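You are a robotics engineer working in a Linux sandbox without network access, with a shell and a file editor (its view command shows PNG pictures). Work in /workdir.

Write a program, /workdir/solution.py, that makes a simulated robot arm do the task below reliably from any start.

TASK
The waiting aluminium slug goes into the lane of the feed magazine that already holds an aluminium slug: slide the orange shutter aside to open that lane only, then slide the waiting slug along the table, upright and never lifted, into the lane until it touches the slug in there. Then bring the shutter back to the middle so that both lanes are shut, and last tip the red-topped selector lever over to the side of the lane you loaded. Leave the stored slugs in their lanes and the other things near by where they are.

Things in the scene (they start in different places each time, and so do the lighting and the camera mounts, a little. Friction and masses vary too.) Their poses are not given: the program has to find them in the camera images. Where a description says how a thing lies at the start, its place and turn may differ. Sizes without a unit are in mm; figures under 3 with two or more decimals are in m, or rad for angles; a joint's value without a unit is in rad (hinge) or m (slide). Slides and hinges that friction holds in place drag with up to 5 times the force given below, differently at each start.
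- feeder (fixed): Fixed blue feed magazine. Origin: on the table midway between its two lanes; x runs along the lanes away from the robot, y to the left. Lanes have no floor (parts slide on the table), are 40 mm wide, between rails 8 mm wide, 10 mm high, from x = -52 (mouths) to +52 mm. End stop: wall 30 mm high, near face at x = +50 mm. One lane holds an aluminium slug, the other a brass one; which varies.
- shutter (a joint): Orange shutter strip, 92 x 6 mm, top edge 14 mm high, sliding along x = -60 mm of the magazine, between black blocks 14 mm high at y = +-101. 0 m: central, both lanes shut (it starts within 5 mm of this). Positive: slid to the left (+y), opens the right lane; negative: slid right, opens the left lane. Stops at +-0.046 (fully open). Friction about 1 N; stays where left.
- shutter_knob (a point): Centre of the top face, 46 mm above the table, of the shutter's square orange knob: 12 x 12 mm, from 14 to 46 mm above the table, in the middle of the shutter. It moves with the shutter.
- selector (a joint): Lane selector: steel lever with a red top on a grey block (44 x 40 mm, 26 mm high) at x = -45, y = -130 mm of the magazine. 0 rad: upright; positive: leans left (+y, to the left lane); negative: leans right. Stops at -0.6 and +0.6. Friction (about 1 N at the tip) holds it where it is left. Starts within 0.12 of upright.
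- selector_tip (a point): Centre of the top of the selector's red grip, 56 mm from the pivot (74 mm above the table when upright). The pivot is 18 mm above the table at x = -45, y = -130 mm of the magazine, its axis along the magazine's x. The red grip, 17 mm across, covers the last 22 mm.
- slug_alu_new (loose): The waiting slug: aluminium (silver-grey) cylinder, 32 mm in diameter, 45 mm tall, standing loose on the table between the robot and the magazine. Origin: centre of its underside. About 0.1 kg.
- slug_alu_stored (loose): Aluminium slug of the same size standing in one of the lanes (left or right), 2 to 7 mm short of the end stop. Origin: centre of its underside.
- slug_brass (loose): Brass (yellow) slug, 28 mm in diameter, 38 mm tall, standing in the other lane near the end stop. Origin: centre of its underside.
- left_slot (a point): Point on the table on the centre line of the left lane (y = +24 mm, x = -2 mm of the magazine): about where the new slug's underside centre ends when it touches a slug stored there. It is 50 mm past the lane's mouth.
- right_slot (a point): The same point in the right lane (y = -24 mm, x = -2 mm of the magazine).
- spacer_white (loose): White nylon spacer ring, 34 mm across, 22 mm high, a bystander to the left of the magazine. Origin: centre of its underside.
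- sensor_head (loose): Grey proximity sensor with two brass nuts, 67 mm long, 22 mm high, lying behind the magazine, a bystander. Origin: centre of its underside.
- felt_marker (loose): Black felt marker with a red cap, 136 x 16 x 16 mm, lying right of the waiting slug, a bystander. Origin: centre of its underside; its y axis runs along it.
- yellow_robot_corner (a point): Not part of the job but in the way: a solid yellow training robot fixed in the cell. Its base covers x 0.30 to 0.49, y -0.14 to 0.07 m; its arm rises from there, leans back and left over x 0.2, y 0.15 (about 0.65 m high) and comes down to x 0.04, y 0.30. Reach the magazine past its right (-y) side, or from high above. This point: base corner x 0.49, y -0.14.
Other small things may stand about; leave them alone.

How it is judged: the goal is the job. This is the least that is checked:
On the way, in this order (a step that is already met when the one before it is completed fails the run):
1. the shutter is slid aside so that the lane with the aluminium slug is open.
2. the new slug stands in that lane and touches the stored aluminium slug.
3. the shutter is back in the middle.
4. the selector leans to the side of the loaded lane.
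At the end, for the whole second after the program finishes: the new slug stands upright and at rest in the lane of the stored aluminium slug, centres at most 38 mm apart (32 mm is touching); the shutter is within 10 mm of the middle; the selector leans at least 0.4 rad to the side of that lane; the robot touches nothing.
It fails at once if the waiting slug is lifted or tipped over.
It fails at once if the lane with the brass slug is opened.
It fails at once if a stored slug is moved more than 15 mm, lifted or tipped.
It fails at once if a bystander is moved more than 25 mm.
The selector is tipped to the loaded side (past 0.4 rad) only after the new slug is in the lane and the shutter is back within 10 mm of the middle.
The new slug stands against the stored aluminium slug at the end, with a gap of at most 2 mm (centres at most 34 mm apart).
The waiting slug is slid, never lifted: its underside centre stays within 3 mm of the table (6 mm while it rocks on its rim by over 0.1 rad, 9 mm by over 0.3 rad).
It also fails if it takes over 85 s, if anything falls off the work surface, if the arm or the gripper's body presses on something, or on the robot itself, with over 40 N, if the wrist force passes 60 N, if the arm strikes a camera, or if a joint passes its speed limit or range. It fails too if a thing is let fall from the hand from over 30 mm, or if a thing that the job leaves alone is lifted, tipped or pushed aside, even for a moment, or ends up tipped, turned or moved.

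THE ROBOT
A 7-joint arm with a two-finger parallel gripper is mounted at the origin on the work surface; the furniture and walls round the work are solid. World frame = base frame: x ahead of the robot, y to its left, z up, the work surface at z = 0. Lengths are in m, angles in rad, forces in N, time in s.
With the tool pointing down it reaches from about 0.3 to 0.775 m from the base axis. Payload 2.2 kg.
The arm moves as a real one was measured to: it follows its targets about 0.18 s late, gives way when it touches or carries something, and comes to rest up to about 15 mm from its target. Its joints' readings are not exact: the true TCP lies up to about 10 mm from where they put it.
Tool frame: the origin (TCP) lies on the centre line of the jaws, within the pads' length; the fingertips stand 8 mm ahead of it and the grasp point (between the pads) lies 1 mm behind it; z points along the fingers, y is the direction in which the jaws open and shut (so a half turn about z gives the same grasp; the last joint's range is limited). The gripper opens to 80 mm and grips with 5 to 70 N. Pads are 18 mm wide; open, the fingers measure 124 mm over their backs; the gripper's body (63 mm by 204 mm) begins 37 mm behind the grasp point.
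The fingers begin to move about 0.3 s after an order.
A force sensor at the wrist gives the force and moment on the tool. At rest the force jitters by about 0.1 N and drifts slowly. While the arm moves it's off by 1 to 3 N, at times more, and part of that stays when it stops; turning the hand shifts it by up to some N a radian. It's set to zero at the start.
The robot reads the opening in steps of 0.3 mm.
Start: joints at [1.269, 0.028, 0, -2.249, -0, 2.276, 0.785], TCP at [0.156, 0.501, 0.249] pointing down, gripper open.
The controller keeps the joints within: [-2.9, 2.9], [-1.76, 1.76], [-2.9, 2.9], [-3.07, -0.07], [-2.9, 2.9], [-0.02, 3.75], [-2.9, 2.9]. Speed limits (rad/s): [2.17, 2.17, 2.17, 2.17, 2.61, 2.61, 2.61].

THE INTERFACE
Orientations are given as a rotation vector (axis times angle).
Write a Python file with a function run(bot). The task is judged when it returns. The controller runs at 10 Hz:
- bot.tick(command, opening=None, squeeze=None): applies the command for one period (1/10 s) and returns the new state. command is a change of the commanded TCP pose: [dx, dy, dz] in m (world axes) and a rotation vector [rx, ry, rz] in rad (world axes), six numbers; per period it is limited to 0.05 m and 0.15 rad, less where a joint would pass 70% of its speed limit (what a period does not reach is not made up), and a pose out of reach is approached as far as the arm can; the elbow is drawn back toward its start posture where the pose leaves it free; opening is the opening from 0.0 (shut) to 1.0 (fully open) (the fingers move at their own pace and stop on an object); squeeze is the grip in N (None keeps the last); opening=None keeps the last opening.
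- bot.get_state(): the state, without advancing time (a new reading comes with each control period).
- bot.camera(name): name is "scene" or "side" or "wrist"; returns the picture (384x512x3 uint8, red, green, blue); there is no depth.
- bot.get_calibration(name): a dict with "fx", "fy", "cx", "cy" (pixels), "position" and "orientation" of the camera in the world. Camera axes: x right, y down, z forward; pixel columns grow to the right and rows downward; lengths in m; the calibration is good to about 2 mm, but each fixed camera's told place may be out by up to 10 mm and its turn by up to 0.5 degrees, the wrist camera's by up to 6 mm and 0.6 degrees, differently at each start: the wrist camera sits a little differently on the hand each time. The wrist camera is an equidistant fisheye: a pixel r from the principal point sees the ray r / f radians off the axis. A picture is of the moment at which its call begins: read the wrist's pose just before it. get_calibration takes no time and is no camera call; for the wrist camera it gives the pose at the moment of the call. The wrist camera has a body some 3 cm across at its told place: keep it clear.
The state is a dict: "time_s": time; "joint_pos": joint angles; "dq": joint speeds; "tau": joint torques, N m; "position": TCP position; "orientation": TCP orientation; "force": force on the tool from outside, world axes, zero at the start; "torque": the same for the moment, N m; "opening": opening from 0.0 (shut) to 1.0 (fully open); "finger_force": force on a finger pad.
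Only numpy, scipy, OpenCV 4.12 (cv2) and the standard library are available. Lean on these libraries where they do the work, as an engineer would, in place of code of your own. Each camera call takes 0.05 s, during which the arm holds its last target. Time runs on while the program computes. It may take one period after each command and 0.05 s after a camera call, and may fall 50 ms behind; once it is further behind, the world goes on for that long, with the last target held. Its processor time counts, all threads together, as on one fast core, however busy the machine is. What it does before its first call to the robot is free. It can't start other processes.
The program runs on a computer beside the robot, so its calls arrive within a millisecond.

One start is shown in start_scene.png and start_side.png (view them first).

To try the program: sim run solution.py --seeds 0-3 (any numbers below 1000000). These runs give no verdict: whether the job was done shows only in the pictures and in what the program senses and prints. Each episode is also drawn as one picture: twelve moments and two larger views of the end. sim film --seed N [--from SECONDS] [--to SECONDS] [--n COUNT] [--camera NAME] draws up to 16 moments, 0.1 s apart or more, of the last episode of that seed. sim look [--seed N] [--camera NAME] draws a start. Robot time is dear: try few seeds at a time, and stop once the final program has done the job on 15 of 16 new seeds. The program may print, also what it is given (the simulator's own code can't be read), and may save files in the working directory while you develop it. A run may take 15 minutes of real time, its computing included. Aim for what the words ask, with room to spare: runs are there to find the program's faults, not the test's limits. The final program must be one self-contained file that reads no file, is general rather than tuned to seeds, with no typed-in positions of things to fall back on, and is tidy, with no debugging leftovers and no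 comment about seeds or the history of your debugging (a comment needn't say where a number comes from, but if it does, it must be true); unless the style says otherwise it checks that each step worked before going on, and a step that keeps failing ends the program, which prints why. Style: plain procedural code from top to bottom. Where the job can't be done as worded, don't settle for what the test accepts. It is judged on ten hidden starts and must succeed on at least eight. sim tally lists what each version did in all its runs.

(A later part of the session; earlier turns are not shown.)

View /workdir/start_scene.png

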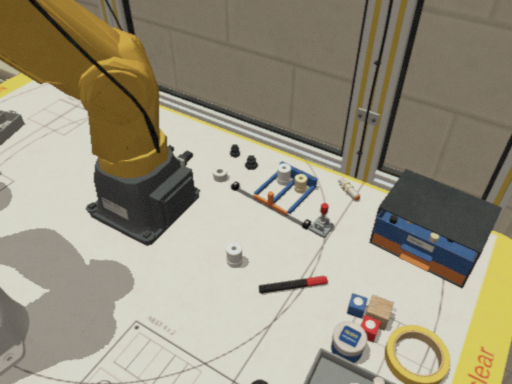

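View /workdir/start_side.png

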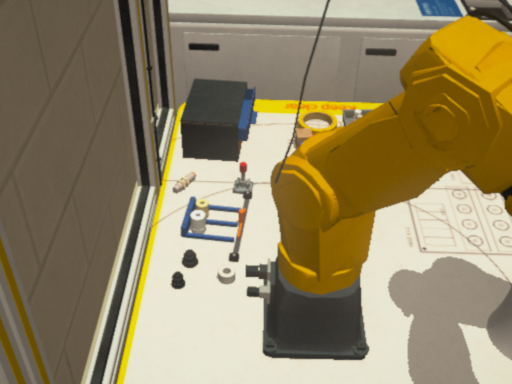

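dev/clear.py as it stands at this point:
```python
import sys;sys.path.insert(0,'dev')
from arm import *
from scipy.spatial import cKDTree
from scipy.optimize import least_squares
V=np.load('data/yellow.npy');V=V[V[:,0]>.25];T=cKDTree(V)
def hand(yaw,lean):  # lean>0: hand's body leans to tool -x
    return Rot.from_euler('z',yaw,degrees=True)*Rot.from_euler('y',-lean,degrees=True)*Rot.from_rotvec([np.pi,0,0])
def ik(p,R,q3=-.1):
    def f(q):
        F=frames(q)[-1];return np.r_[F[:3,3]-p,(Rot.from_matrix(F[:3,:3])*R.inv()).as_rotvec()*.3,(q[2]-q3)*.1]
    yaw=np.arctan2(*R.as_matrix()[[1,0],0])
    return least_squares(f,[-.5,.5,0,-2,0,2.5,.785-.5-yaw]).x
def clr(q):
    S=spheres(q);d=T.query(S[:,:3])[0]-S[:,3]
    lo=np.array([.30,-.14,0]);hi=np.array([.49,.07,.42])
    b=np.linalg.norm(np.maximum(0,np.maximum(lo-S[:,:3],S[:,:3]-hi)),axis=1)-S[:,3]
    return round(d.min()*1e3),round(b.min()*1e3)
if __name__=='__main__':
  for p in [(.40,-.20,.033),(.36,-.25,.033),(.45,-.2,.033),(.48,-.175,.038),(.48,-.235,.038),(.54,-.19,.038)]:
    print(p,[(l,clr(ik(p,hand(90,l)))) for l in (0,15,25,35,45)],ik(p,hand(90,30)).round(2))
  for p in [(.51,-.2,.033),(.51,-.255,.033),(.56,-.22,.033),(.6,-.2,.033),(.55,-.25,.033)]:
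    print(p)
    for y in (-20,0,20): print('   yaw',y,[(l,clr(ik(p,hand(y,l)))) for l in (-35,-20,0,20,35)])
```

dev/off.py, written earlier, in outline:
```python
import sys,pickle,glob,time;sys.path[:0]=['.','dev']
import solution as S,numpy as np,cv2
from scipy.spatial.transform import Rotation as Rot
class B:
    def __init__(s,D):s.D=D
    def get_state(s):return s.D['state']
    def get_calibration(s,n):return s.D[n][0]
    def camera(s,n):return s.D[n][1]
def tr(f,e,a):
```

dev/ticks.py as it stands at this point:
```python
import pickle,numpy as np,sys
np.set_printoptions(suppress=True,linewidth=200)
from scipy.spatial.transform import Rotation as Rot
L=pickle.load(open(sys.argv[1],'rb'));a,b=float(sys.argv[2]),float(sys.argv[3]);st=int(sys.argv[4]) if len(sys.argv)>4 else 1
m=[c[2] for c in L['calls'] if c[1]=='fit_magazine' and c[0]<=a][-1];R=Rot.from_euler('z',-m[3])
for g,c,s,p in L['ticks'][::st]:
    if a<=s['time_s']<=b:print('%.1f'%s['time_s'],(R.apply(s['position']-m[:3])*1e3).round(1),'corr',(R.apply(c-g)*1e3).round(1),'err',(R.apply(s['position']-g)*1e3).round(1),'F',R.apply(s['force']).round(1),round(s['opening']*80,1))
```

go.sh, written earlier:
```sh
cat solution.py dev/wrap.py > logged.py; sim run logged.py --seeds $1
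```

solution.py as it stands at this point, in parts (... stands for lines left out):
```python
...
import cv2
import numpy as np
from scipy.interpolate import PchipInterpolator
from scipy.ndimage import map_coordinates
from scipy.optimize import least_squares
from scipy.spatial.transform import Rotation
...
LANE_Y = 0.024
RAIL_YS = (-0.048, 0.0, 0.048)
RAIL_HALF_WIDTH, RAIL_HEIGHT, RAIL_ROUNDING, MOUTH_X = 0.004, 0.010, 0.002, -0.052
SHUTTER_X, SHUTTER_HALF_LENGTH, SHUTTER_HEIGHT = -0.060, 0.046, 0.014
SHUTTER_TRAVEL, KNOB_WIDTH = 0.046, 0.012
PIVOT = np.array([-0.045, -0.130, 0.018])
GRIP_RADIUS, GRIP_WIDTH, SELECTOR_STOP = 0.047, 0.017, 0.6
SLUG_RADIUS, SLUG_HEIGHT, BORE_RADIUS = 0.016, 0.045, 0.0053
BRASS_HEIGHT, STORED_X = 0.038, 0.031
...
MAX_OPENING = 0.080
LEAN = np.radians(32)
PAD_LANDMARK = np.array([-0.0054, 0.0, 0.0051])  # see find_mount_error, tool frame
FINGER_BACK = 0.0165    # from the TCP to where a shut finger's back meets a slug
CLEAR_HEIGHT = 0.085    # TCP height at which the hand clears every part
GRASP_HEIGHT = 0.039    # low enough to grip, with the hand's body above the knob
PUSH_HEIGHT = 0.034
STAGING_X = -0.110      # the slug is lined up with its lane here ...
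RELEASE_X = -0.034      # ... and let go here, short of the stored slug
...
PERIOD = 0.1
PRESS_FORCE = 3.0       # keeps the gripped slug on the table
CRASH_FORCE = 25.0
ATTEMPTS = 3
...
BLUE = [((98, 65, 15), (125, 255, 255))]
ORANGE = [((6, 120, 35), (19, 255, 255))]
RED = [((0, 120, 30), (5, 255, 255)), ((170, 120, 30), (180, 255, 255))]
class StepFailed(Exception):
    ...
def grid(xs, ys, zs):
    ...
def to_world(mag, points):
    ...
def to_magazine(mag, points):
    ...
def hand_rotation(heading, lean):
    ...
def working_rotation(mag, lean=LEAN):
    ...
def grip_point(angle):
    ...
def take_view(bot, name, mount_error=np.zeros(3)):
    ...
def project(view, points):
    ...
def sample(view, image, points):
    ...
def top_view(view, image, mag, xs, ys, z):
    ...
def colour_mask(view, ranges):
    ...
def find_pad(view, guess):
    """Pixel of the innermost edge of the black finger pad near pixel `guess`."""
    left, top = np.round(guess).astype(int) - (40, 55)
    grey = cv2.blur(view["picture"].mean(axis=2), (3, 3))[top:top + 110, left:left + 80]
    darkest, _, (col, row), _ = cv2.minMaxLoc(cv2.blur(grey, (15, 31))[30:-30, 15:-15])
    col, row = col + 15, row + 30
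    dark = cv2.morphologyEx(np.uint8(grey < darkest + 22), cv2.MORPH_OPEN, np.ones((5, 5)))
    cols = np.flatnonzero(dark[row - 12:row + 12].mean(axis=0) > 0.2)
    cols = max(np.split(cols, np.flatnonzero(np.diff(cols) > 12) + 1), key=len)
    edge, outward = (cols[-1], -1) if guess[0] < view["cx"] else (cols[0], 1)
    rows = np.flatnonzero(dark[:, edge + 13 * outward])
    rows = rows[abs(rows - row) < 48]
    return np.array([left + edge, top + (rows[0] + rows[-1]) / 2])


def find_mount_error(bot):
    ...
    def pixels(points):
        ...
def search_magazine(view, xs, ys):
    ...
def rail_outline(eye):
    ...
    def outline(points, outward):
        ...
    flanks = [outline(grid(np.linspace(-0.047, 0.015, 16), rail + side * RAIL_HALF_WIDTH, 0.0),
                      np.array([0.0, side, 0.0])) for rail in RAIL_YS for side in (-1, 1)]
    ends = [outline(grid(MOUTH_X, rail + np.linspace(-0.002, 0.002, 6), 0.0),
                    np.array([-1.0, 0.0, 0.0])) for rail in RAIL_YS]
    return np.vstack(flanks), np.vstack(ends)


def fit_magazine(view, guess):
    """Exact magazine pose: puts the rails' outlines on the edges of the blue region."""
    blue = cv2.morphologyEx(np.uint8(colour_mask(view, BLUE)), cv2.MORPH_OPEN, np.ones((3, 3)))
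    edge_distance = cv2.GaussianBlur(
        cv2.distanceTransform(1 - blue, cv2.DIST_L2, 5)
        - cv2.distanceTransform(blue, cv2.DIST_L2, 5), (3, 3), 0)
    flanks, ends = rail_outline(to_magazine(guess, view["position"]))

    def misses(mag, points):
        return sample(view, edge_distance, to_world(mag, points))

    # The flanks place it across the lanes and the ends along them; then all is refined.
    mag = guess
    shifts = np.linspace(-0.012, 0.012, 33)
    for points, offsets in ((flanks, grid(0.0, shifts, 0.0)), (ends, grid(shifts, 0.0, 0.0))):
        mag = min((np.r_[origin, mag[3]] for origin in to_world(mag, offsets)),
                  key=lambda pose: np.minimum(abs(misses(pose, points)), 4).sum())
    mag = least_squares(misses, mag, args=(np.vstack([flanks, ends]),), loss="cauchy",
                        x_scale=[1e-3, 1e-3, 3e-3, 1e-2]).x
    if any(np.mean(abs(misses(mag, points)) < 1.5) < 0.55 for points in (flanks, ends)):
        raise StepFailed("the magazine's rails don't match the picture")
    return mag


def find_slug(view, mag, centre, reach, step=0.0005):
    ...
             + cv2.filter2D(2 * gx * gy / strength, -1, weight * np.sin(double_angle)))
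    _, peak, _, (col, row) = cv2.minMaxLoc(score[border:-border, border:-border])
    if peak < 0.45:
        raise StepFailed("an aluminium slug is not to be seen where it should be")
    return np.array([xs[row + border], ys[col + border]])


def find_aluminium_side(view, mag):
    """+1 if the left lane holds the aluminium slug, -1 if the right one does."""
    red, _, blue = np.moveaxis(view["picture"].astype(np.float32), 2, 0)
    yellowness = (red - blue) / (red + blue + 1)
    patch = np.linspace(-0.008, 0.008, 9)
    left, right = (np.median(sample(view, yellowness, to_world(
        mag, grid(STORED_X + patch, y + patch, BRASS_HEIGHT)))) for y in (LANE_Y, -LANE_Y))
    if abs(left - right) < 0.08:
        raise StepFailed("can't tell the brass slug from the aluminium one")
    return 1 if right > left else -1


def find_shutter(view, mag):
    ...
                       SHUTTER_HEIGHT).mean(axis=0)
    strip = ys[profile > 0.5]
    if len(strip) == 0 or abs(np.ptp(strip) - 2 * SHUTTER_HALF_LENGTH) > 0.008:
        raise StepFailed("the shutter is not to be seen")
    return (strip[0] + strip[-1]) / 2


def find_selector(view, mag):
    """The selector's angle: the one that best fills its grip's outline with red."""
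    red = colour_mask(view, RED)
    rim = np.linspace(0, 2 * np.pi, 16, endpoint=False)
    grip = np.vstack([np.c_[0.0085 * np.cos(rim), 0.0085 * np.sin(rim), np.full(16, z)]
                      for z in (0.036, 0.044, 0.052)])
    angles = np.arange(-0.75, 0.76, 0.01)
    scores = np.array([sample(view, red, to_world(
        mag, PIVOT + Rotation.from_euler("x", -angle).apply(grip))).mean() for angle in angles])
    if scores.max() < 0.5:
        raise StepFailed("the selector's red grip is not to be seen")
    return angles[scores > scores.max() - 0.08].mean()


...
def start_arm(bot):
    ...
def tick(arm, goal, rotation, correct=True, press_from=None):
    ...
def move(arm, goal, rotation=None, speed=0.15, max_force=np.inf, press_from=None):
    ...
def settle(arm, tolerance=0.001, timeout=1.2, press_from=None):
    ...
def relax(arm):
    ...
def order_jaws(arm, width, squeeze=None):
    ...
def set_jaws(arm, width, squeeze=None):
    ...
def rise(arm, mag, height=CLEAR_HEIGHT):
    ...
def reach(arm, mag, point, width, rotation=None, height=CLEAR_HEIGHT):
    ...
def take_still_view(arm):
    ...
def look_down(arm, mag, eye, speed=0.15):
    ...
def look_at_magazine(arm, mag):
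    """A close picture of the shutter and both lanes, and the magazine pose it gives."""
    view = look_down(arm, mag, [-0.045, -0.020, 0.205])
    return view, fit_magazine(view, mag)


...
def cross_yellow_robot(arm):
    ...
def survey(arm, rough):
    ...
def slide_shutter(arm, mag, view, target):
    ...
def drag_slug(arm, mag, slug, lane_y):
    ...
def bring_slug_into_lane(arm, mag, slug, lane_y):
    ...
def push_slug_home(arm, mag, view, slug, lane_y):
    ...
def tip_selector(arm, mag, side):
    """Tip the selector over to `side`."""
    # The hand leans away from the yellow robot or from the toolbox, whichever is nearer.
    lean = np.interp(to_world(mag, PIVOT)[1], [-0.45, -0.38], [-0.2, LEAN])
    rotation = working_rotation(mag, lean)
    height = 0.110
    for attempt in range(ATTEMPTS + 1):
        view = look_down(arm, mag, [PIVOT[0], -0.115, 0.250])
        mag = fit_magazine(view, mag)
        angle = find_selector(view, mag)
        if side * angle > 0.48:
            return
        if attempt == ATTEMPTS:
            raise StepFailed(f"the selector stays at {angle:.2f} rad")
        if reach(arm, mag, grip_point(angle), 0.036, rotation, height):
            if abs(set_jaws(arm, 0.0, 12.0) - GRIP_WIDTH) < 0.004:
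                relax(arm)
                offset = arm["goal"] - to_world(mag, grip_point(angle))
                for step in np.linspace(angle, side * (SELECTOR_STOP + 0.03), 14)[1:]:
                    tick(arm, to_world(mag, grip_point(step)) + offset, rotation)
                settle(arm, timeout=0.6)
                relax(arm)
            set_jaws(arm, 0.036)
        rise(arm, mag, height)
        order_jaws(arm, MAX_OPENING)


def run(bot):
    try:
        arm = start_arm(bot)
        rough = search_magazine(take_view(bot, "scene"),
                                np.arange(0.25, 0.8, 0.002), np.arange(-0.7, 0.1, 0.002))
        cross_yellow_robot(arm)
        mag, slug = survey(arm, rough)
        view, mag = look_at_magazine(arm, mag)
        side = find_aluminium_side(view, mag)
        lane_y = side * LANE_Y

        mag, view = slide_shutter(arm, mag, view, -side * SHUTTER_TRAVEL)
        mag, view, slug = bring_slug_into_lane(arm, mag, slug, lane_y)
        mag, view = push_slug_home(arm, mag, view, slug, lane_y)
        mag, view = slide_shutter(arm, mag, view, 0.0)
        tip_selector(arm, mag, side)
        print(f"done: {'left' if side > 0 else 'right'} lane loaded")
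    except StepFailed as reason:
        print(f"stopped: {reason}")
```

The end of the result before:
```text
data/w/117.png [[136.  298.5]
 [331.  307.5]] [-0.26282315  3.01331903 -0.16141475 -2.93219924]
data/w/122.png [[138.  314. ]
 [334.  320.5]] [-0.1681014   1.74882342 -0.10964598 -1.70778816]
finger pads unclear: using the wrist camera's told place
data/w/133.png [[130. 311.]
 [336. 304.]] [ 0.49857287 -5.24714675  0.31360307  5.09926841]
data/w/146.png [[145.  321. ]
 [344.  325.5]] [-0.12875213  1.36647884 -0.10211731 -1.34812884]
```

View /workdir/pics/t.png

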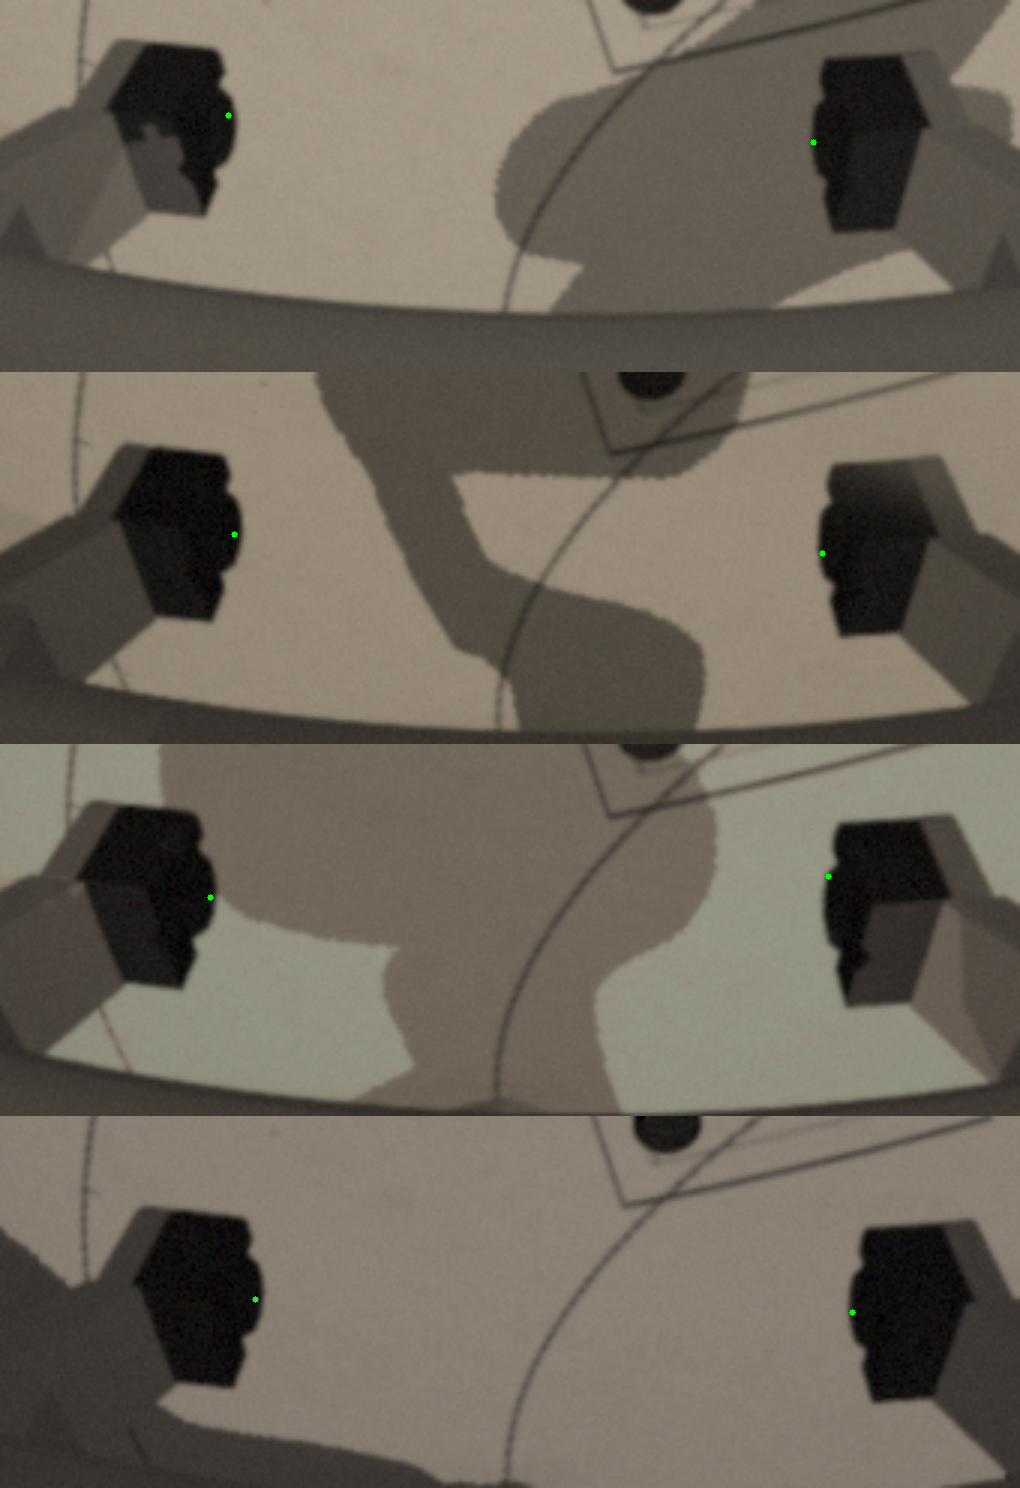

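```bash
cd /workdir; python3 - <<'E'
s=open('solution.py').read()
a="rows = np.flatnonzero(dark[:, edge + 13 * outward])"
assert a in s
s=s.replace(a,"rows = np.flatnonzero(dark[:, edge + outward * np.arange(14)].any(axis=1))")
open('solution.py','w').write(s)
E
python3 dev/off.py | sed -n 13,22p
cat > dev/stats.py <<'E'
import pickle,sys,glob,os;sys.path[:0]=['.','dev']
from clear import *
import off;from off import S,last
np.set_printoptions(suppress=True,linewidth=200)
n=int(sys.argv[1])
for f in sorted(glob.glob('data/run_*'),key=os.path.getmtime)[-n:]:
    sys.settrace(None)
    L=pickle.load(open(f,'rb'));ms=[c[2] for c in L['calls'] if c[1]=='fit_magazine']
    if len(ms)<2:print(f,'short');continue
    m=ms[1];R=Rot.from_euler('z',-m[3]);Tk=L['ticks']
    t=np.array([k[2]['time_s'] for k in Tk]);P=R.apply(np.array([k[2]['position'] for k in Tk])-m[:3])*1e3;G=R.apply(np.array([k[0] for k in Tk])-m[:3])*1e3
    F=R.apply(np.array([k[2]['force'] for k in Tk]));pr=np.array([k[3] is not None for k in Tk])
    cl=[clr(k[2]['joint_pos'])[0] for k in Tk[60::3]]
    print(f,'mag',m.round(3),'T %.1f'%t[-1],'yellow clr',min(cl),'at',t[60::3][np.argmin(cl)].round(1),'Fmax',np.linalg.norm(F,axis=1).max().round(1),'at',t[np.linalg.norm(F,axis=1).argmax()].round(1))
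    d=(np.r_[0,np.diff(G[:,2])]<-.01)&(abs(np.r_[[[0,0]],np.diff(G[:,:2],axis=0)]).sum(1)<.3)&(P[:,2]<np.where(G[:,1]<-110,88,60))
    print('   descent err',abs(P-G)[d][:,:2].max(0).round(1),'Fdesc',np.linalg.norm(F[d],axis=1).max().round(1),'zmin',P[:,2].min().round(1),end=' ')
    if pr.any():
        i=pr&(P[:,0]>-75);print('| drag z',(P[pr,2]-P[pr,2][0]).min().round(1),(P[pr,2]-P[pr,2][0]).max().round(1),'Fz',F[pr,2][5:].min().round(1),F[pr,2].max().round(1),'Fxy',np.hypot(*F[pr,:2].T).max().round(1),'yerr',abs(P-G)[i,1].max().round(1) if i.any() else '',end='')
    sys.settrace(off.tr);pk=[];sel=[];col=[]
    for t0,nm,r,vi,a in L['calls']:
        v=L['views'][vi][1]
        if nm=='find_slug':S.find_slug(v,*a);pk.append(round(last['peak'],2))
        if nm=='find_selector':S.find_selector(v,*a);sel.append((round(float(r),2),round(float(last['scores'].max()),2)))
        if nm=='find_aluminium_side':S.find_aluminium_side(v,*a);col=round(float(last['left']-last['right']),2)
    print('\n   peaks',pk,'sel',sel,'col',col)
E
sh go.sh 1-4; python3 dev/stats.py 4
```

```text
[-0.01463765 -0.90172769 -0.07255507  4.5091383   0.6717389 ] [2.63428741 2.503182   2.88909669 1.42777206 0.45904521] [1.1 1.8 1.9 2.3 2.5 2.6 2.6 2.7 2.9 2.9 3.2 3.2 3.3 3.3 3.5 3.5 3.6 3.6
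 3.6 3.7 3.9 3.9 4.  4.  4.1 4.1 4.1 4.1 4.2 4.2 4.4 4.6 4.7 4.9 5.  5.
 5.  5.2 5.2 5.4 5.5 5.6 5.7 5.8 5.8 5.9 6.  6.  6.  6.1 6.2 6.2 6.2 6.3
 6.4 6.4 6.5 6.6 6.8 6.8] [0.  0.1 0.1 0.1 0.1 0.1 0.2 0.2 0.2 0.2 0.2 0.2 0.2 0.3 0.3 0.3 0.3 0.3
 0.3 0.4 0.4 0.5 0.5 0.5 0.5 0.5 0.6 0.6 0.6 0.6 0.6 0.6 0.7 0.7 0.7 0.7
 0.8 0.8 0.8 0.8 0.8 0.9 0.9 0.9 0.9 1.  1.  1.1 1.1 1.2 1.2 1.2 1.2 1.2
 1.3 1.3 1.3 1.3 1.4 2.5]
[ 0.57       -0.296       0.         -0.15707963] 1.814266324043274
[ 0.5702 -0.2956  0.0023 -0.1629] 1.0 0.0398720564319035
    (array([-0.174,  0.04 ]), 0.8147820234298706)
seed 1: ran (75.93 s, 0.38 s of it while the program computed)
  peaks (forces smoothed over 0.04 s; joint_speed as a share of its limit): {'wrist_N': 12.85, 'joint_speed': 0.48}
  printed:
    0.0 find_mount_error [2.3 3.  1.8]; 9.2 fit_magazine [ 6.275e+02 -2.547e+02  4.000e-01  9.780e+01]; 9.2 find_slug [-161.  -93.]; 11.0 fit_magazine [ 627.4 -249.2    2.5   99.9]; 11.0 find_aluminium_side -1.0; 11.0 find_shutter 4.6; 11.0 reach 1.0; 13.7 set_jaws 11.9; 16.3 set_jaws 30.1; 19.0 fit_magazine [ 627.6 -249.5    2.9   92. ]; 19.0 find_shutter 45.0; 20.6 find_slug [-158.  -97.]; 20.6 reach 1.0; 23.6 set_jaws 31.0; 24.3 drag_slug [-151.4  -89.7]; 25.8 set_jaws 41.9; 28.4 fit_magazine [ 627.5 -249.5    2.9   92.9]; 29.9 find_slug [-150.9  -89.2]; 29.9 reach 1.0; 32.7 set_jaws 31.0; 33.4 drag_slug [-150.7  -84.3]; 34.9 set_jaws 41.9; 37.5 fit_magazine [ 627.6 -249.4    2.7   95.3]; 39.0 find_slug [-150.7  -84.3]; 39.0 reach 1.0; 41.8 set_jaws 31.0; 42.5 drag_slug [-33.2 -24.2]; 47.3 set_jaws 41.9; 49.4 fit_magazine [ 627.7 -249.     2.6   92. ]; 49.4 find_slug [-32.7 -25.2]; 49.4 find_slug [-32.7 -25.2]; 49.4 find_slug [ 29. -24.]; 49.4 reach 1.0; 56.8 fit_magazine [ 627.7 -249.1    2.5   94.9]; 56.8 find_slug [ -1.6 -21.2]; 56.8 find_slug [ 31. -24.]; 56.8 find_shutter 45.0; 56.8 reach 1.0; 59.9 set_jaws 11.9; 62.3 set_jaws 30.1; 64.6 fit_magazine [ 627.3 -249.5    2.6   92.6]; 64.6 find_shutter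 1.3; 66.3 fit_magazine [ 629.1 -248.9   -2.1   91.8]; 66.3 find_selector -0.03; 66.3 reach 1.0; 69.2 set_jaws 16.6; 72.0 set_jaws 36.0; 74.6 fit_magazine [ 629.5 -248.3   -2.4   91.6]; 74.6 find_selector -0.56; done: right lane loaded
    data/run_86899.pkl
seed 2: ran (59.21 s, 0.36 s of it while the program computed)
  peaks (forces smoothed over 0.04 s; joint_speed as a share of its limit): {'wrist_N': 12.81, 'joint_speed': 0.5}
  printed:
    0.0 find_mount_error [ 4.2 -1.5  0.6]; 9.0 fit_magazine [ 616.7 -314.6    1.4 -148.4]; 9.0 find_slug [-202.  -10.]; 10.9 fit_magazine [ 617.2 -308.5    2.4 -155.8]; 10.9 find_aluminium_side -1.0; 10.9 find_shutter -4.1; 10.9 reach 1.0; 13.6 set_jaws 11.9; 16.4 set_jaws 30.1; 18.9 fit_magazine [ 617.2 -308.5    2.8 -151.1]; 18.9 find_shutter 45.5; 20.6 find_slug [-202.5  -17.5]; 20.6 reach 1.0; 23.4 set_jaws 31.0; 24.1 drag_slug [-33.  -24.5]; 29.3 set_jaws 41.9; 31.5 fit_magazine [ 617.4 -308.     2.5 -155.4]; 31.5 find_slug [-31.5 -25.5]; 31.5 find_slug [-31.5 -25.5]; 31.5 find_slug [ 27.5 -23. ]; 31.5 reach 1.0; 38.6 fit_magazine [ 617.3 -308.1    2.7 -154.4]; 38.6 find_slug [ -1.9 -22. ]; 38.6 find_slug [ 30.5 -22.5]; 38.6 find_shutter 45.5; 38.6 reach 1.0; 41.7 set_jaws 11.9; 44.4 set_jaws 30.1; 46.7 fit_magazine [ 617.1 -308.6    2.6 -154.8]; 46.7 find_shutter 1.6; 48.2 fit_magazine [ 619.9 -308.8   -1.3 -155.1]; 48.2 find_selector -0.12; 48.2 reach 1.0; 52.0 set_jaws 16.6; 54.8 set_jaws 36.0; 57.9 fit_magazine [ 620.4 -308.9   -1.1 -155.2]; 57.9 find_selector -0.69; done: right lane loaded
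    data/run_110747.pkl
seed 3: ran (56.63 s, 0.38 s of it while the program computed)
  peaks (forces smoothed over 0.04 s; joint_speed as a share of its limit): {'wrist_N': 10.81, 'joint_speed': 0.5}
  printed:
    0.0 find_mount_error [-1.  -1.5  3.3]; 9.0 fit_magazine [ 583.4 -288.    -2.5   -2.9]; 9.0 find_slug [-147.  -14.]; 10.9 fit_magazine [ 583.6 -282.3    0.8   -8.6]; 10.9 find_aluminium_side -1.0; 10.9 find_shutter 1.9; 10.9 reach 1.0; 13.6 set_jaws 11.9; 16.3 set_jaws 30.1; 18.8 fit_magazine [ 583.9 -282.4    1.4   -9. ]; 18.8 find_shutter 45.6; 20.3 find_slug [-145.5  -18. ]; 20.3 reach 1.0; 23.1 set_jaws 31.0; 23.8 drag_slug [-33.4 -24.6]; 27.5 set_jaws 41.9; 29.6 fit_magazine [ 584.  -281.9    1.2  -10.4]; 29.6 find_slug [-32.9 -25.1]; 29.6 find_slug [-32.9 -25.1]; 29.6 find_slug [ 30.  -23.5]; 29.6 reach 1.0; 37.0 fit_magazine [ 584.  -282.1    0.8  -11.5]; 37.0 find_slug [ -0.1 -21.1]; 37.0 find_slug [ 31.5 -23.5]; 37.0 find_shutter 45.4; 37.0 reach 1.0; 40.1 set_jaws 11.9; 42.5 set_jaws 30.1; 44.8 fit_magazine [ 583.7 -282.5    1.1  -10.6]; 44.8 find_shutter 1.8; 46.3 fit_magazine [ 585.7 -282.4   -2.9  -13. ]; 46.3 find_selector -0.06; 46.3 reach 1.0; 49.8 set_jaws 16.6; 52.6 set_jaws 36.0; 55.3 fit_magazine [ 585.7 -282.1   -3.5  -11.2]; 55.3 find_selector -0.7; done: right lane loaded
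    data/run_99893.pkl
seed 4: ran (10.21 s, 0.36 s of it while the program computed)
  peaks (forces smoothed over 0.04 s; joint_speed as a share of its limit): {'wrist_N': 1.81, 'joint_speed': 0.51}
  printed:
    0.0 find_mount_error [-0.5 -1.1 -4.7]; stopped: the magazine's rails don't match the picture
    data/run_93832.pkl
seed 1 drawn, picture: /workdir/pics/film_23_1.png
seed 2 drawn, picture: /workdir/pics/film_23_2.png
seed 3 drawn, picture: /workdir/pics/film_23_3.png
seed 4 drawn, picture: /workdir/pics/film_23_4.png
4 run
data/run_93832.pkl short
data/run_99893.pkl mag [ 0.584 -0.282  0.001 -0.009] T 55.3 yellow clr 64 at 53.5 Fmax 9.3 at 52.0
   descent err [4.8 3.5] Fdesc 0.8 zmin 32.2 | drag z -0.0 1.3 Fz 1.8 4.3 Fxy 1.8 yerr 1.1
   peaks [0.83, 0.83, 0.78, 0.78, 0.86, 0.74, 0.83] sel [(-0.06, 0.67), (-0.69, 0.83)] col 0.23
data/run_110747.pkl mag [ 0.617 -0.308  0.002 -0.156] T 57.9 yellow clr 49 at 55.9 Fmax 8.2 at 16.4
   descent err [5.7 3.3] Fdesc 0.8 zmin 31.6 | drag z -0.1 1.9 Fz 2.3 4.5 Fxy 2.0 yerr 0.8
   peaks [0.77, 0.76, 0.79, 0.79, 0.92, 0.9, 0.88] sel [(-0.12, 0.77), (-0.69, 0.8)] col 0.24
data/run_86899.pkl mag [ 0.627 -0.249  0.003  0.1  ] T 74.6 yellow clr 26 at 71.1 Fmax 14.0 at 25.6
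   descent err [4.9 4. ] Fdesc 1.0 zmin 31.7 | drag z -0.5 0.5 Fz 0.2 9.8 Fxy 10.0 yerr 2.3
   peaks [0.84, 0.72, 0.7, 0.71, 0.77, 0.77, 0.88, 0.89, 0.86] sel [(-0.03, 0.73), (-0.56, 0.89)] col 0.22
```

```bash
cd /workdir; python3 dev/ticks.py data/run_86899.pkl 22.6 26; python3 dev/ticks.py data/run_86899.pkl 33.3 35.1;python3 dev/ticks.py data/run_86899.pkl 42.5 45; sim film --seed 1 --from 23 --to 26.4 --n 8 --camera wrist
cat > dev/o4.py <<'E'
from off import *
L=pickle.load(open('data/run_93832.pkl','rb'));v=L['views'][2][1];a=np.arange(-.13,.13,.0015)
m=S.search_magazine(v,.59+a,-.31+a);print(m,last['best_score'])
try:S.fit_magazine(v,m)
except Exception as e:print(e)
m=last['mag'];print(m);fl,en=last['flanks'],last['ends'];mi=last['misses'];print(mi(m,fl).round(1).reshape(6,-1),mi(m,en).round(1))
im=cv2.resize(v['picture'][...,::-1],None,fx=4,fy=4,interpolation=0)
mk=cv2.resize(S.colour_mask(v,S.BLUE).astype('u1'),None,fx=4,fy=4,interpolation=0);cv2.drawContours(im,cv2.findContours(mk,1,1)[0],-1,(0,255,255))
for p in S.project(v,S.to_world(m,np.vstack([fl,en]))):cv2.circle(im,tuple((p*4+1.5).round().astype(int)),2,(0,0,255),-1)
cv2.imwrite('pics/t.png',im[400:1300,900:])
E
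python3 dev/o4.py
```

View /workdir/pics/t.png

View /workdir/pics/part_2_1.png

```text
22.7 [-160.4  -94.4   61.4] corr [-3.3 -1.1 -6.1] err [-2.4  2.6  7.9] F [ 0.5 -0.5  0.4] 52.0
22.8 [-160.8  -93.9   56. ] corr [-2.5 -2.  -5.4] err [-2.8  3.1  6.3] F [0.2 0.2 0.2] 52.0
22.9 [-161.2  -93.5   51.8] corr [-1.6 -2.9 -4.7] err [-3.2  3.5  5.6] F [ 0.3  0.2 -0.1] 52.0
23.0 [-161.4  -93.2   48.7] corr [-0.7 -4.  -4.4] err [-3.4  3.8  5.5] F [0.4 0.1 0.3] 52.0
23.1 [-161.3  -93.4   46.5] corr [ 0.3 -5.  -4.6] err [-3.3  3.6  5.5] F [ 0.2  0.5 -0.2] 52.0
23.2 [-160.7  -94.1   44.6] corr [ 1.1 -5.8 -5.3] err [-2.7  2.9  5.1] F [0.4 0.  0.1] 52.0
23.3 [-160.   -95.    42.7] corr [ 1.5 -6.3 -6.1] err [-2.   2.   3.7] F [-0.   0.3  0.3] 52.0
23.4 [-159.4  -95.8   40.8] corr [ 1.7 -6.4 -6.7] err [-1.4  1.2  1.8] F [0.1 0.  0.1] 52.0
23.5 [-159.   -96.4   39.3] corr [ 1.8 -6.4 -6.8] err [-1.   0.6  0.3] F [ 0.2 -0.1 -0.2] 52.0
23.6 [-158.7  -96.8   38.5] corr [ 1.9 -6.3 -6.5] err [-0.7  0.2 -0.5] F [-0.1  0.2 -0. ] 52.0
24.4 [-158.3  -97.6   38.6] corr [ 0.  0. -3.] err [-0. -0. -0.] F [ 0.3  0.3 -0.1] 31.0
24.5 [-158.2  -97.5   38.6] corr [ 0.  0. -3.] err [0.1 0.1 0. ] F [ 0.3  0.1 -0.7] 31.0
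24.6 [-158.   -97.3   38.6] corr [-0.1 -0.1 -6.5] err [0.3 0.3 0.1] F [ 0.3  0.2 -0.9] 31.0
24.7 [-158.   -97.2   38.5] corr [-0.2 -0.2 -7.6] err [ 0.4  0.4 -0. ] F [0.2 0.  0.7] 31.0
24.8 [-158.   -97.2   38.5] corr [-0.3 -0.4 -8.3] err [ 0.4  0.4 -0. ] F [0.2 0.1 0.7] 31.0
24.9 [-158.   -97.2   38.5] corr [-0.4 -0.5 -8.9] err [ 0.3  0.4 -0. ] F [ 0.2 -0.1  1.2] 31.0
25.0 [-158.   -97.2   38.5] corr [-0.5 -0.6 -9.4] err [ 0.1 -0.  -0. ] F [0.1 0.  1.4] 31.0
25.1 [-158.   -97.2   38.5] corr [-0.6 -0.7 -9.9] err [-0.8 -1.3 -0.1] F [ 0.2 -0.   1.8] 31.0
25.2 [-157.9  -97.2   38.5] corr [ -0.6  -0.7 -10.2] err [-2.1 -3.2 -0.1] F [-0.3 -0.3  2. ] 31.0
25.3 [-157.4  -96.8   38.5] corr [ -0.5  -0.4 -10.4] err [-3.3 -5.5 -0.1] F [-0.4 -0.4  2.2] 31.0
25.4 [-156.1  -95.7   38.5] corr [ -0.2   0.3 -10.6] err [-4.1 -7.6 -0. ] F [-0.9 -0.3  2.3] 31.0
25.5 [-153.7  -93.6   38.5] corr [ -0.    1.2 -10.8] err [-4.2 -9.3 -0. ] F [-0.7 -1.   2.6] 31.0
25.6 [-151.   -90.7   38.5] corr [ -0.2   2.3 -10.9] err [ -4.3 -10.6  -0.1] F [-9.8 -2.2  9.8] 31.0
25.7 [-151.3  -90.2   38.5] corr [ 0.  0. -3.] err [-0.3  0.5  0. ] F [-4.6 -1.6  5.5] 31.0
25.8 [-151.4  -90.4   38.6] corr [ 0.  0. -3.] err [-0.1 -0.1  0. ] F [-3.2  0.2  3.1] 31.0
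33.5 [-151.6  -88.9   38.2] corr [ 0.  0. -3.] err [-0. -0. -0.] F [-1.   0.2  0.2] 31.0
33.6 [-151.6  -88.9   38.2] corr [ 0.  0. -3.] err [ 0.  0. -0.] F [-0.9  0.3  0.2] 31.0
33.7 [-151.6  -88.9   38.2] corr [-0.  -0.  -6.5] err [ 0.  0. -0.] F [-0.9  0.2  0.2] 31.0
33.8 [-151.7  -88.9   38.2] corr [-0.  -0.  -7.4] err [-0.  0. -0.] F [-1.   0.2  0.6] 31.0
33.9 [-151.6  -88.9   38.2] corr [ 0.  -0.  -8.2] err [-0.  0. -0.] F [-1.2  0.1  1. ] 31.0
34.0 [-151.7  -88.9   38.2] corr [ 0.  -0.  -8.8] err [-0.  0. -0.] F [-1.2  0.3  1.5] 31.0
34.1 [-151.7  -88.9   38.2] corr [ 0.  -0.  -9.3] err [-0.3 -0.5 -0. ] F [-1.3  0.2  1.7] 31.0
34.2 [-151.6  -88.9   38.2] corr [ 0.  -0.  -9.8] err [-1.2 -1.8 -0.1] F [-1.1  0.1  2.1] 31.0
34.3 [-151.6  -88.9   38.2] corr [  0.1   0.  -10.1] err [-2.5 -3.9 -0.1] F [-1.8 -0.4  2.3] 31.0
34.4 [-151.5  -88.8   38.2] corr [  0.3   0.4 -10.4] err [-4.2 -6.7 -0.1] F [-3.  -1.1  2.8] 31.0
34.5 [-151.4  -88.7   38.2] corr [  1.    1.6 -10.5] err [-6.3 -9.9 -0.1] F [-4.8 -1.8  4.3] 31.0
34.6 [-151.3  -88.4   38.1] corr [  2.2   3.5 -10.2] err [ -8.6 -13.5  -0.1] F [-7.4 -2.8  6.8] 31.0
34.7 [-151.   -87.8   38.1] corr [ 4.   6.3 -9.1] err [-11.1 -17.2  -0.1] F [-9.  -3.6  7.5] 31.0
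34.8 [-150.6  -84.9   38.2] corr [ 0.  0. -3.] err [0.4 2.9 0. ] F [-9.3  0.2  5.7] 31.0
34.9 [-150.7  -84.    38.2] corr [ 0.  0. -3.] err [-0.1  0.8  0. ] F [-5.   3.   3.1] 31.0
42.6 [-151.2  -84.    38.3] corr [ 0.  0. -3.] err [-0.  0. -0.] F [-1.   0.5  0.8] 31.0
42.7 [-151.1  -84.    38.3] corr [ 0.  0. -3.] err [ 0.  0. -0.] F [-1.   0.6  0.7] 31.0
42.8 [-151.1  -84.    38.3] corr [-0.  -0.  -6.5] err [-0. -0.  0.] F [-1.   0.4  0.6] 31.0
42.9 [-151.2  -84.    38.3] corr [ 0.   0.  -7.5] err [-0. -0. -0.] F [-1.1  0.5  0.8] 31.0
43.0 [-151.2  -84.    38.3] corr [ 0.   0.  -8.4] err [-0.  0. -0.] F [-1.1  0.6  1.3] 31.0
43.1 [-151.2  -84.    38.3] corr [ 0.  -0.  -9.1] err [-0.  0. -0.] F [-1.2  0.5  1.8] 31.0
43.2 [-151.2  -84.    38.3] corr [ 0.  -0.  -9.7] err [-0.4 -0.5 -0. ] F [-1.2  0.5  2.1] 31.0
43.3 [-151.2  -84.    38.3] corr [  0.   -0.  -10.2] err [-1.3 -1.8 -0.1] F [-1.4  0.5  2.5] 31.0
43.4 [-151.1  -84.    38.3] corr [  0.1   0.  -10.6] err [-2.7 -4.  -0.1] F [-2.1 -0.1  2.8] 31.0
43.5 [-151.   -83.8   38.3] corr [  0.4   0.5 -10.9] err [-4.6 -6.7 -0.1] F [-3.1 -0.6  3.3] 31.0
43.6 [-150.7  -83.4   38.3] corr [  1.1   1.5 -11.1] err [-6.6 -9.7 -0.1] F [-5.8 -0.7  5.9] 31.0
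43.7 [-150.3  -82.8   38.2] corr [  2.3   3.3 -10.4] err [ -8.9 -13.   -0.1] F [-8.2 -1.   8.5] 31.0
43.8 [-148.6  -79.9   38.2] corr [ 4.   5.8 -9. ] err [-10.1 -14.4  -0.2] F [-4.9 -0.1  6.5] 31.0
43.9 [-142.   -73.8   38.3] corr [ 5.6  7.8 -8.2] err [ -6.6 -12.9  -0.1] F [-1.2 -1.5  5. ] 31.0
44.0 [-133.8  -66.    38.3] corr [ 4.3  8.2 -7.8] err [-1.6 -9.7 -0. ] F [-0.7 -0.6  5.8] 31.0
44.1 [-127.4  -58.8   38.4] corr [ 1.2  7.2 -7.2] err [ 1.5 -7.3  0. ] F [-0.4 -1.3  6. ] 31.0
44.2 [-124.2  -53.9   38.4] corr [-2.   5.8 -6.6] err [ 1.5 -7.1  0.1] F [-0.  -1.2  5.6] 31.0
44.3 [-123.4  -51.    38.4] corr [-3.8  5.4 -6.5] err [-0.7 -8.8  0.1] F [-0.3 -1.2  4.9] 31.0
44.4 [-123.   -48.7   38.5] corr [-4.1  6.3 -6.5] err [ -3.3 -10.7   0.1] F [-0.4 -1.2  5.1] 31.0
44.5 [-122.2  -45.2   38.4] corr [-3.4  7.9 -6.5] err [ -5.1 -11.2   0.1] F [-0.5 -1.8  5.1] 31.0
44.6 [-120.1  -40.4   38.4] corr [-2.5  9.3 -6.5] err [-5.4 -9.8  0.1] F [-0.5 -1.9  5.1] 31.0
44.7 [-117.1  -34.8   38.4] corr [-2.   9.9 -6.5] err [-4.4 -7.   0.1] F [-0.8 -1.3  4.5] 31.0
44.8 [-114.   -29.5   38.4] corr [-2.   9.5 -6.5] err [-2.8 -3.9  0.1] F [ 0.  -1.2  4.9] 31.0
44.9 [-111.7  -25.7   38.4] corr [-2.4  8.6 -6.5] err [-1.3 -1.5  0.1] F [-0.1 -1.3  5.1] 31.0
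45.0 [-110.5  -23.8   38.4] corr [-2.8  7.8 -6.5] err [-0.5 -0.1  0.1] F [-0.5 -1.2  4.8] 31.0
picture: /workdir/pics/part_2_1.png
[ 0.5995     -0.3275      0.         -0.15707963] 1.6721134185791016
the magazine's rails don't match the picture
[ 0.60862978 -0.3284359   0.00103943 -0.13644001]
[[ 0.3  0.1  1.1  1.1  1.   0.8  0.6  0.4  0.1 -0.1  0.8  0.9  0.7  0.4
   0.2 -0.1]
 [ 0.4  0.5  0.7  0.8  1.   1.1  1.2  0.1  0.2  0.4  0.6  0.8  1.   0.6
  -0.   0.2]
 [ 0.6  0.6  0.5  0.5  0.5  0.4  0.4  0.4  0.3  0.3  0.3  0.2  0.2  0.1
   0.1  0. ]
 [-0.5  0.8  0.8  0.8  0.8  0.8  0.8  0.4  0.   0.8  0.8  0.7 -0.3  0.5
  -0.6 -0.6]
 [ 1.3  1.4  1.5  1.3  0.4  0.6  0.7  0.8  0.9  1.   1.1  1.2 -0.   0.1
   0.3  0.4]
 [ 0.6  0.4  0.3  0.1 -0.   0.1  1.1  0.9  0.8  0.6  0.5  0.3  0.1 -0.1
   0.2  1. ]] [-2.1 -2.9 -3.3 -3.3 -2.9 -2.2 -0.2 -0.2 -0.2 -0.2 -0.1  0.  -1.1 -2.
 -2.7 -3.2 -3.5 -3.1]
```

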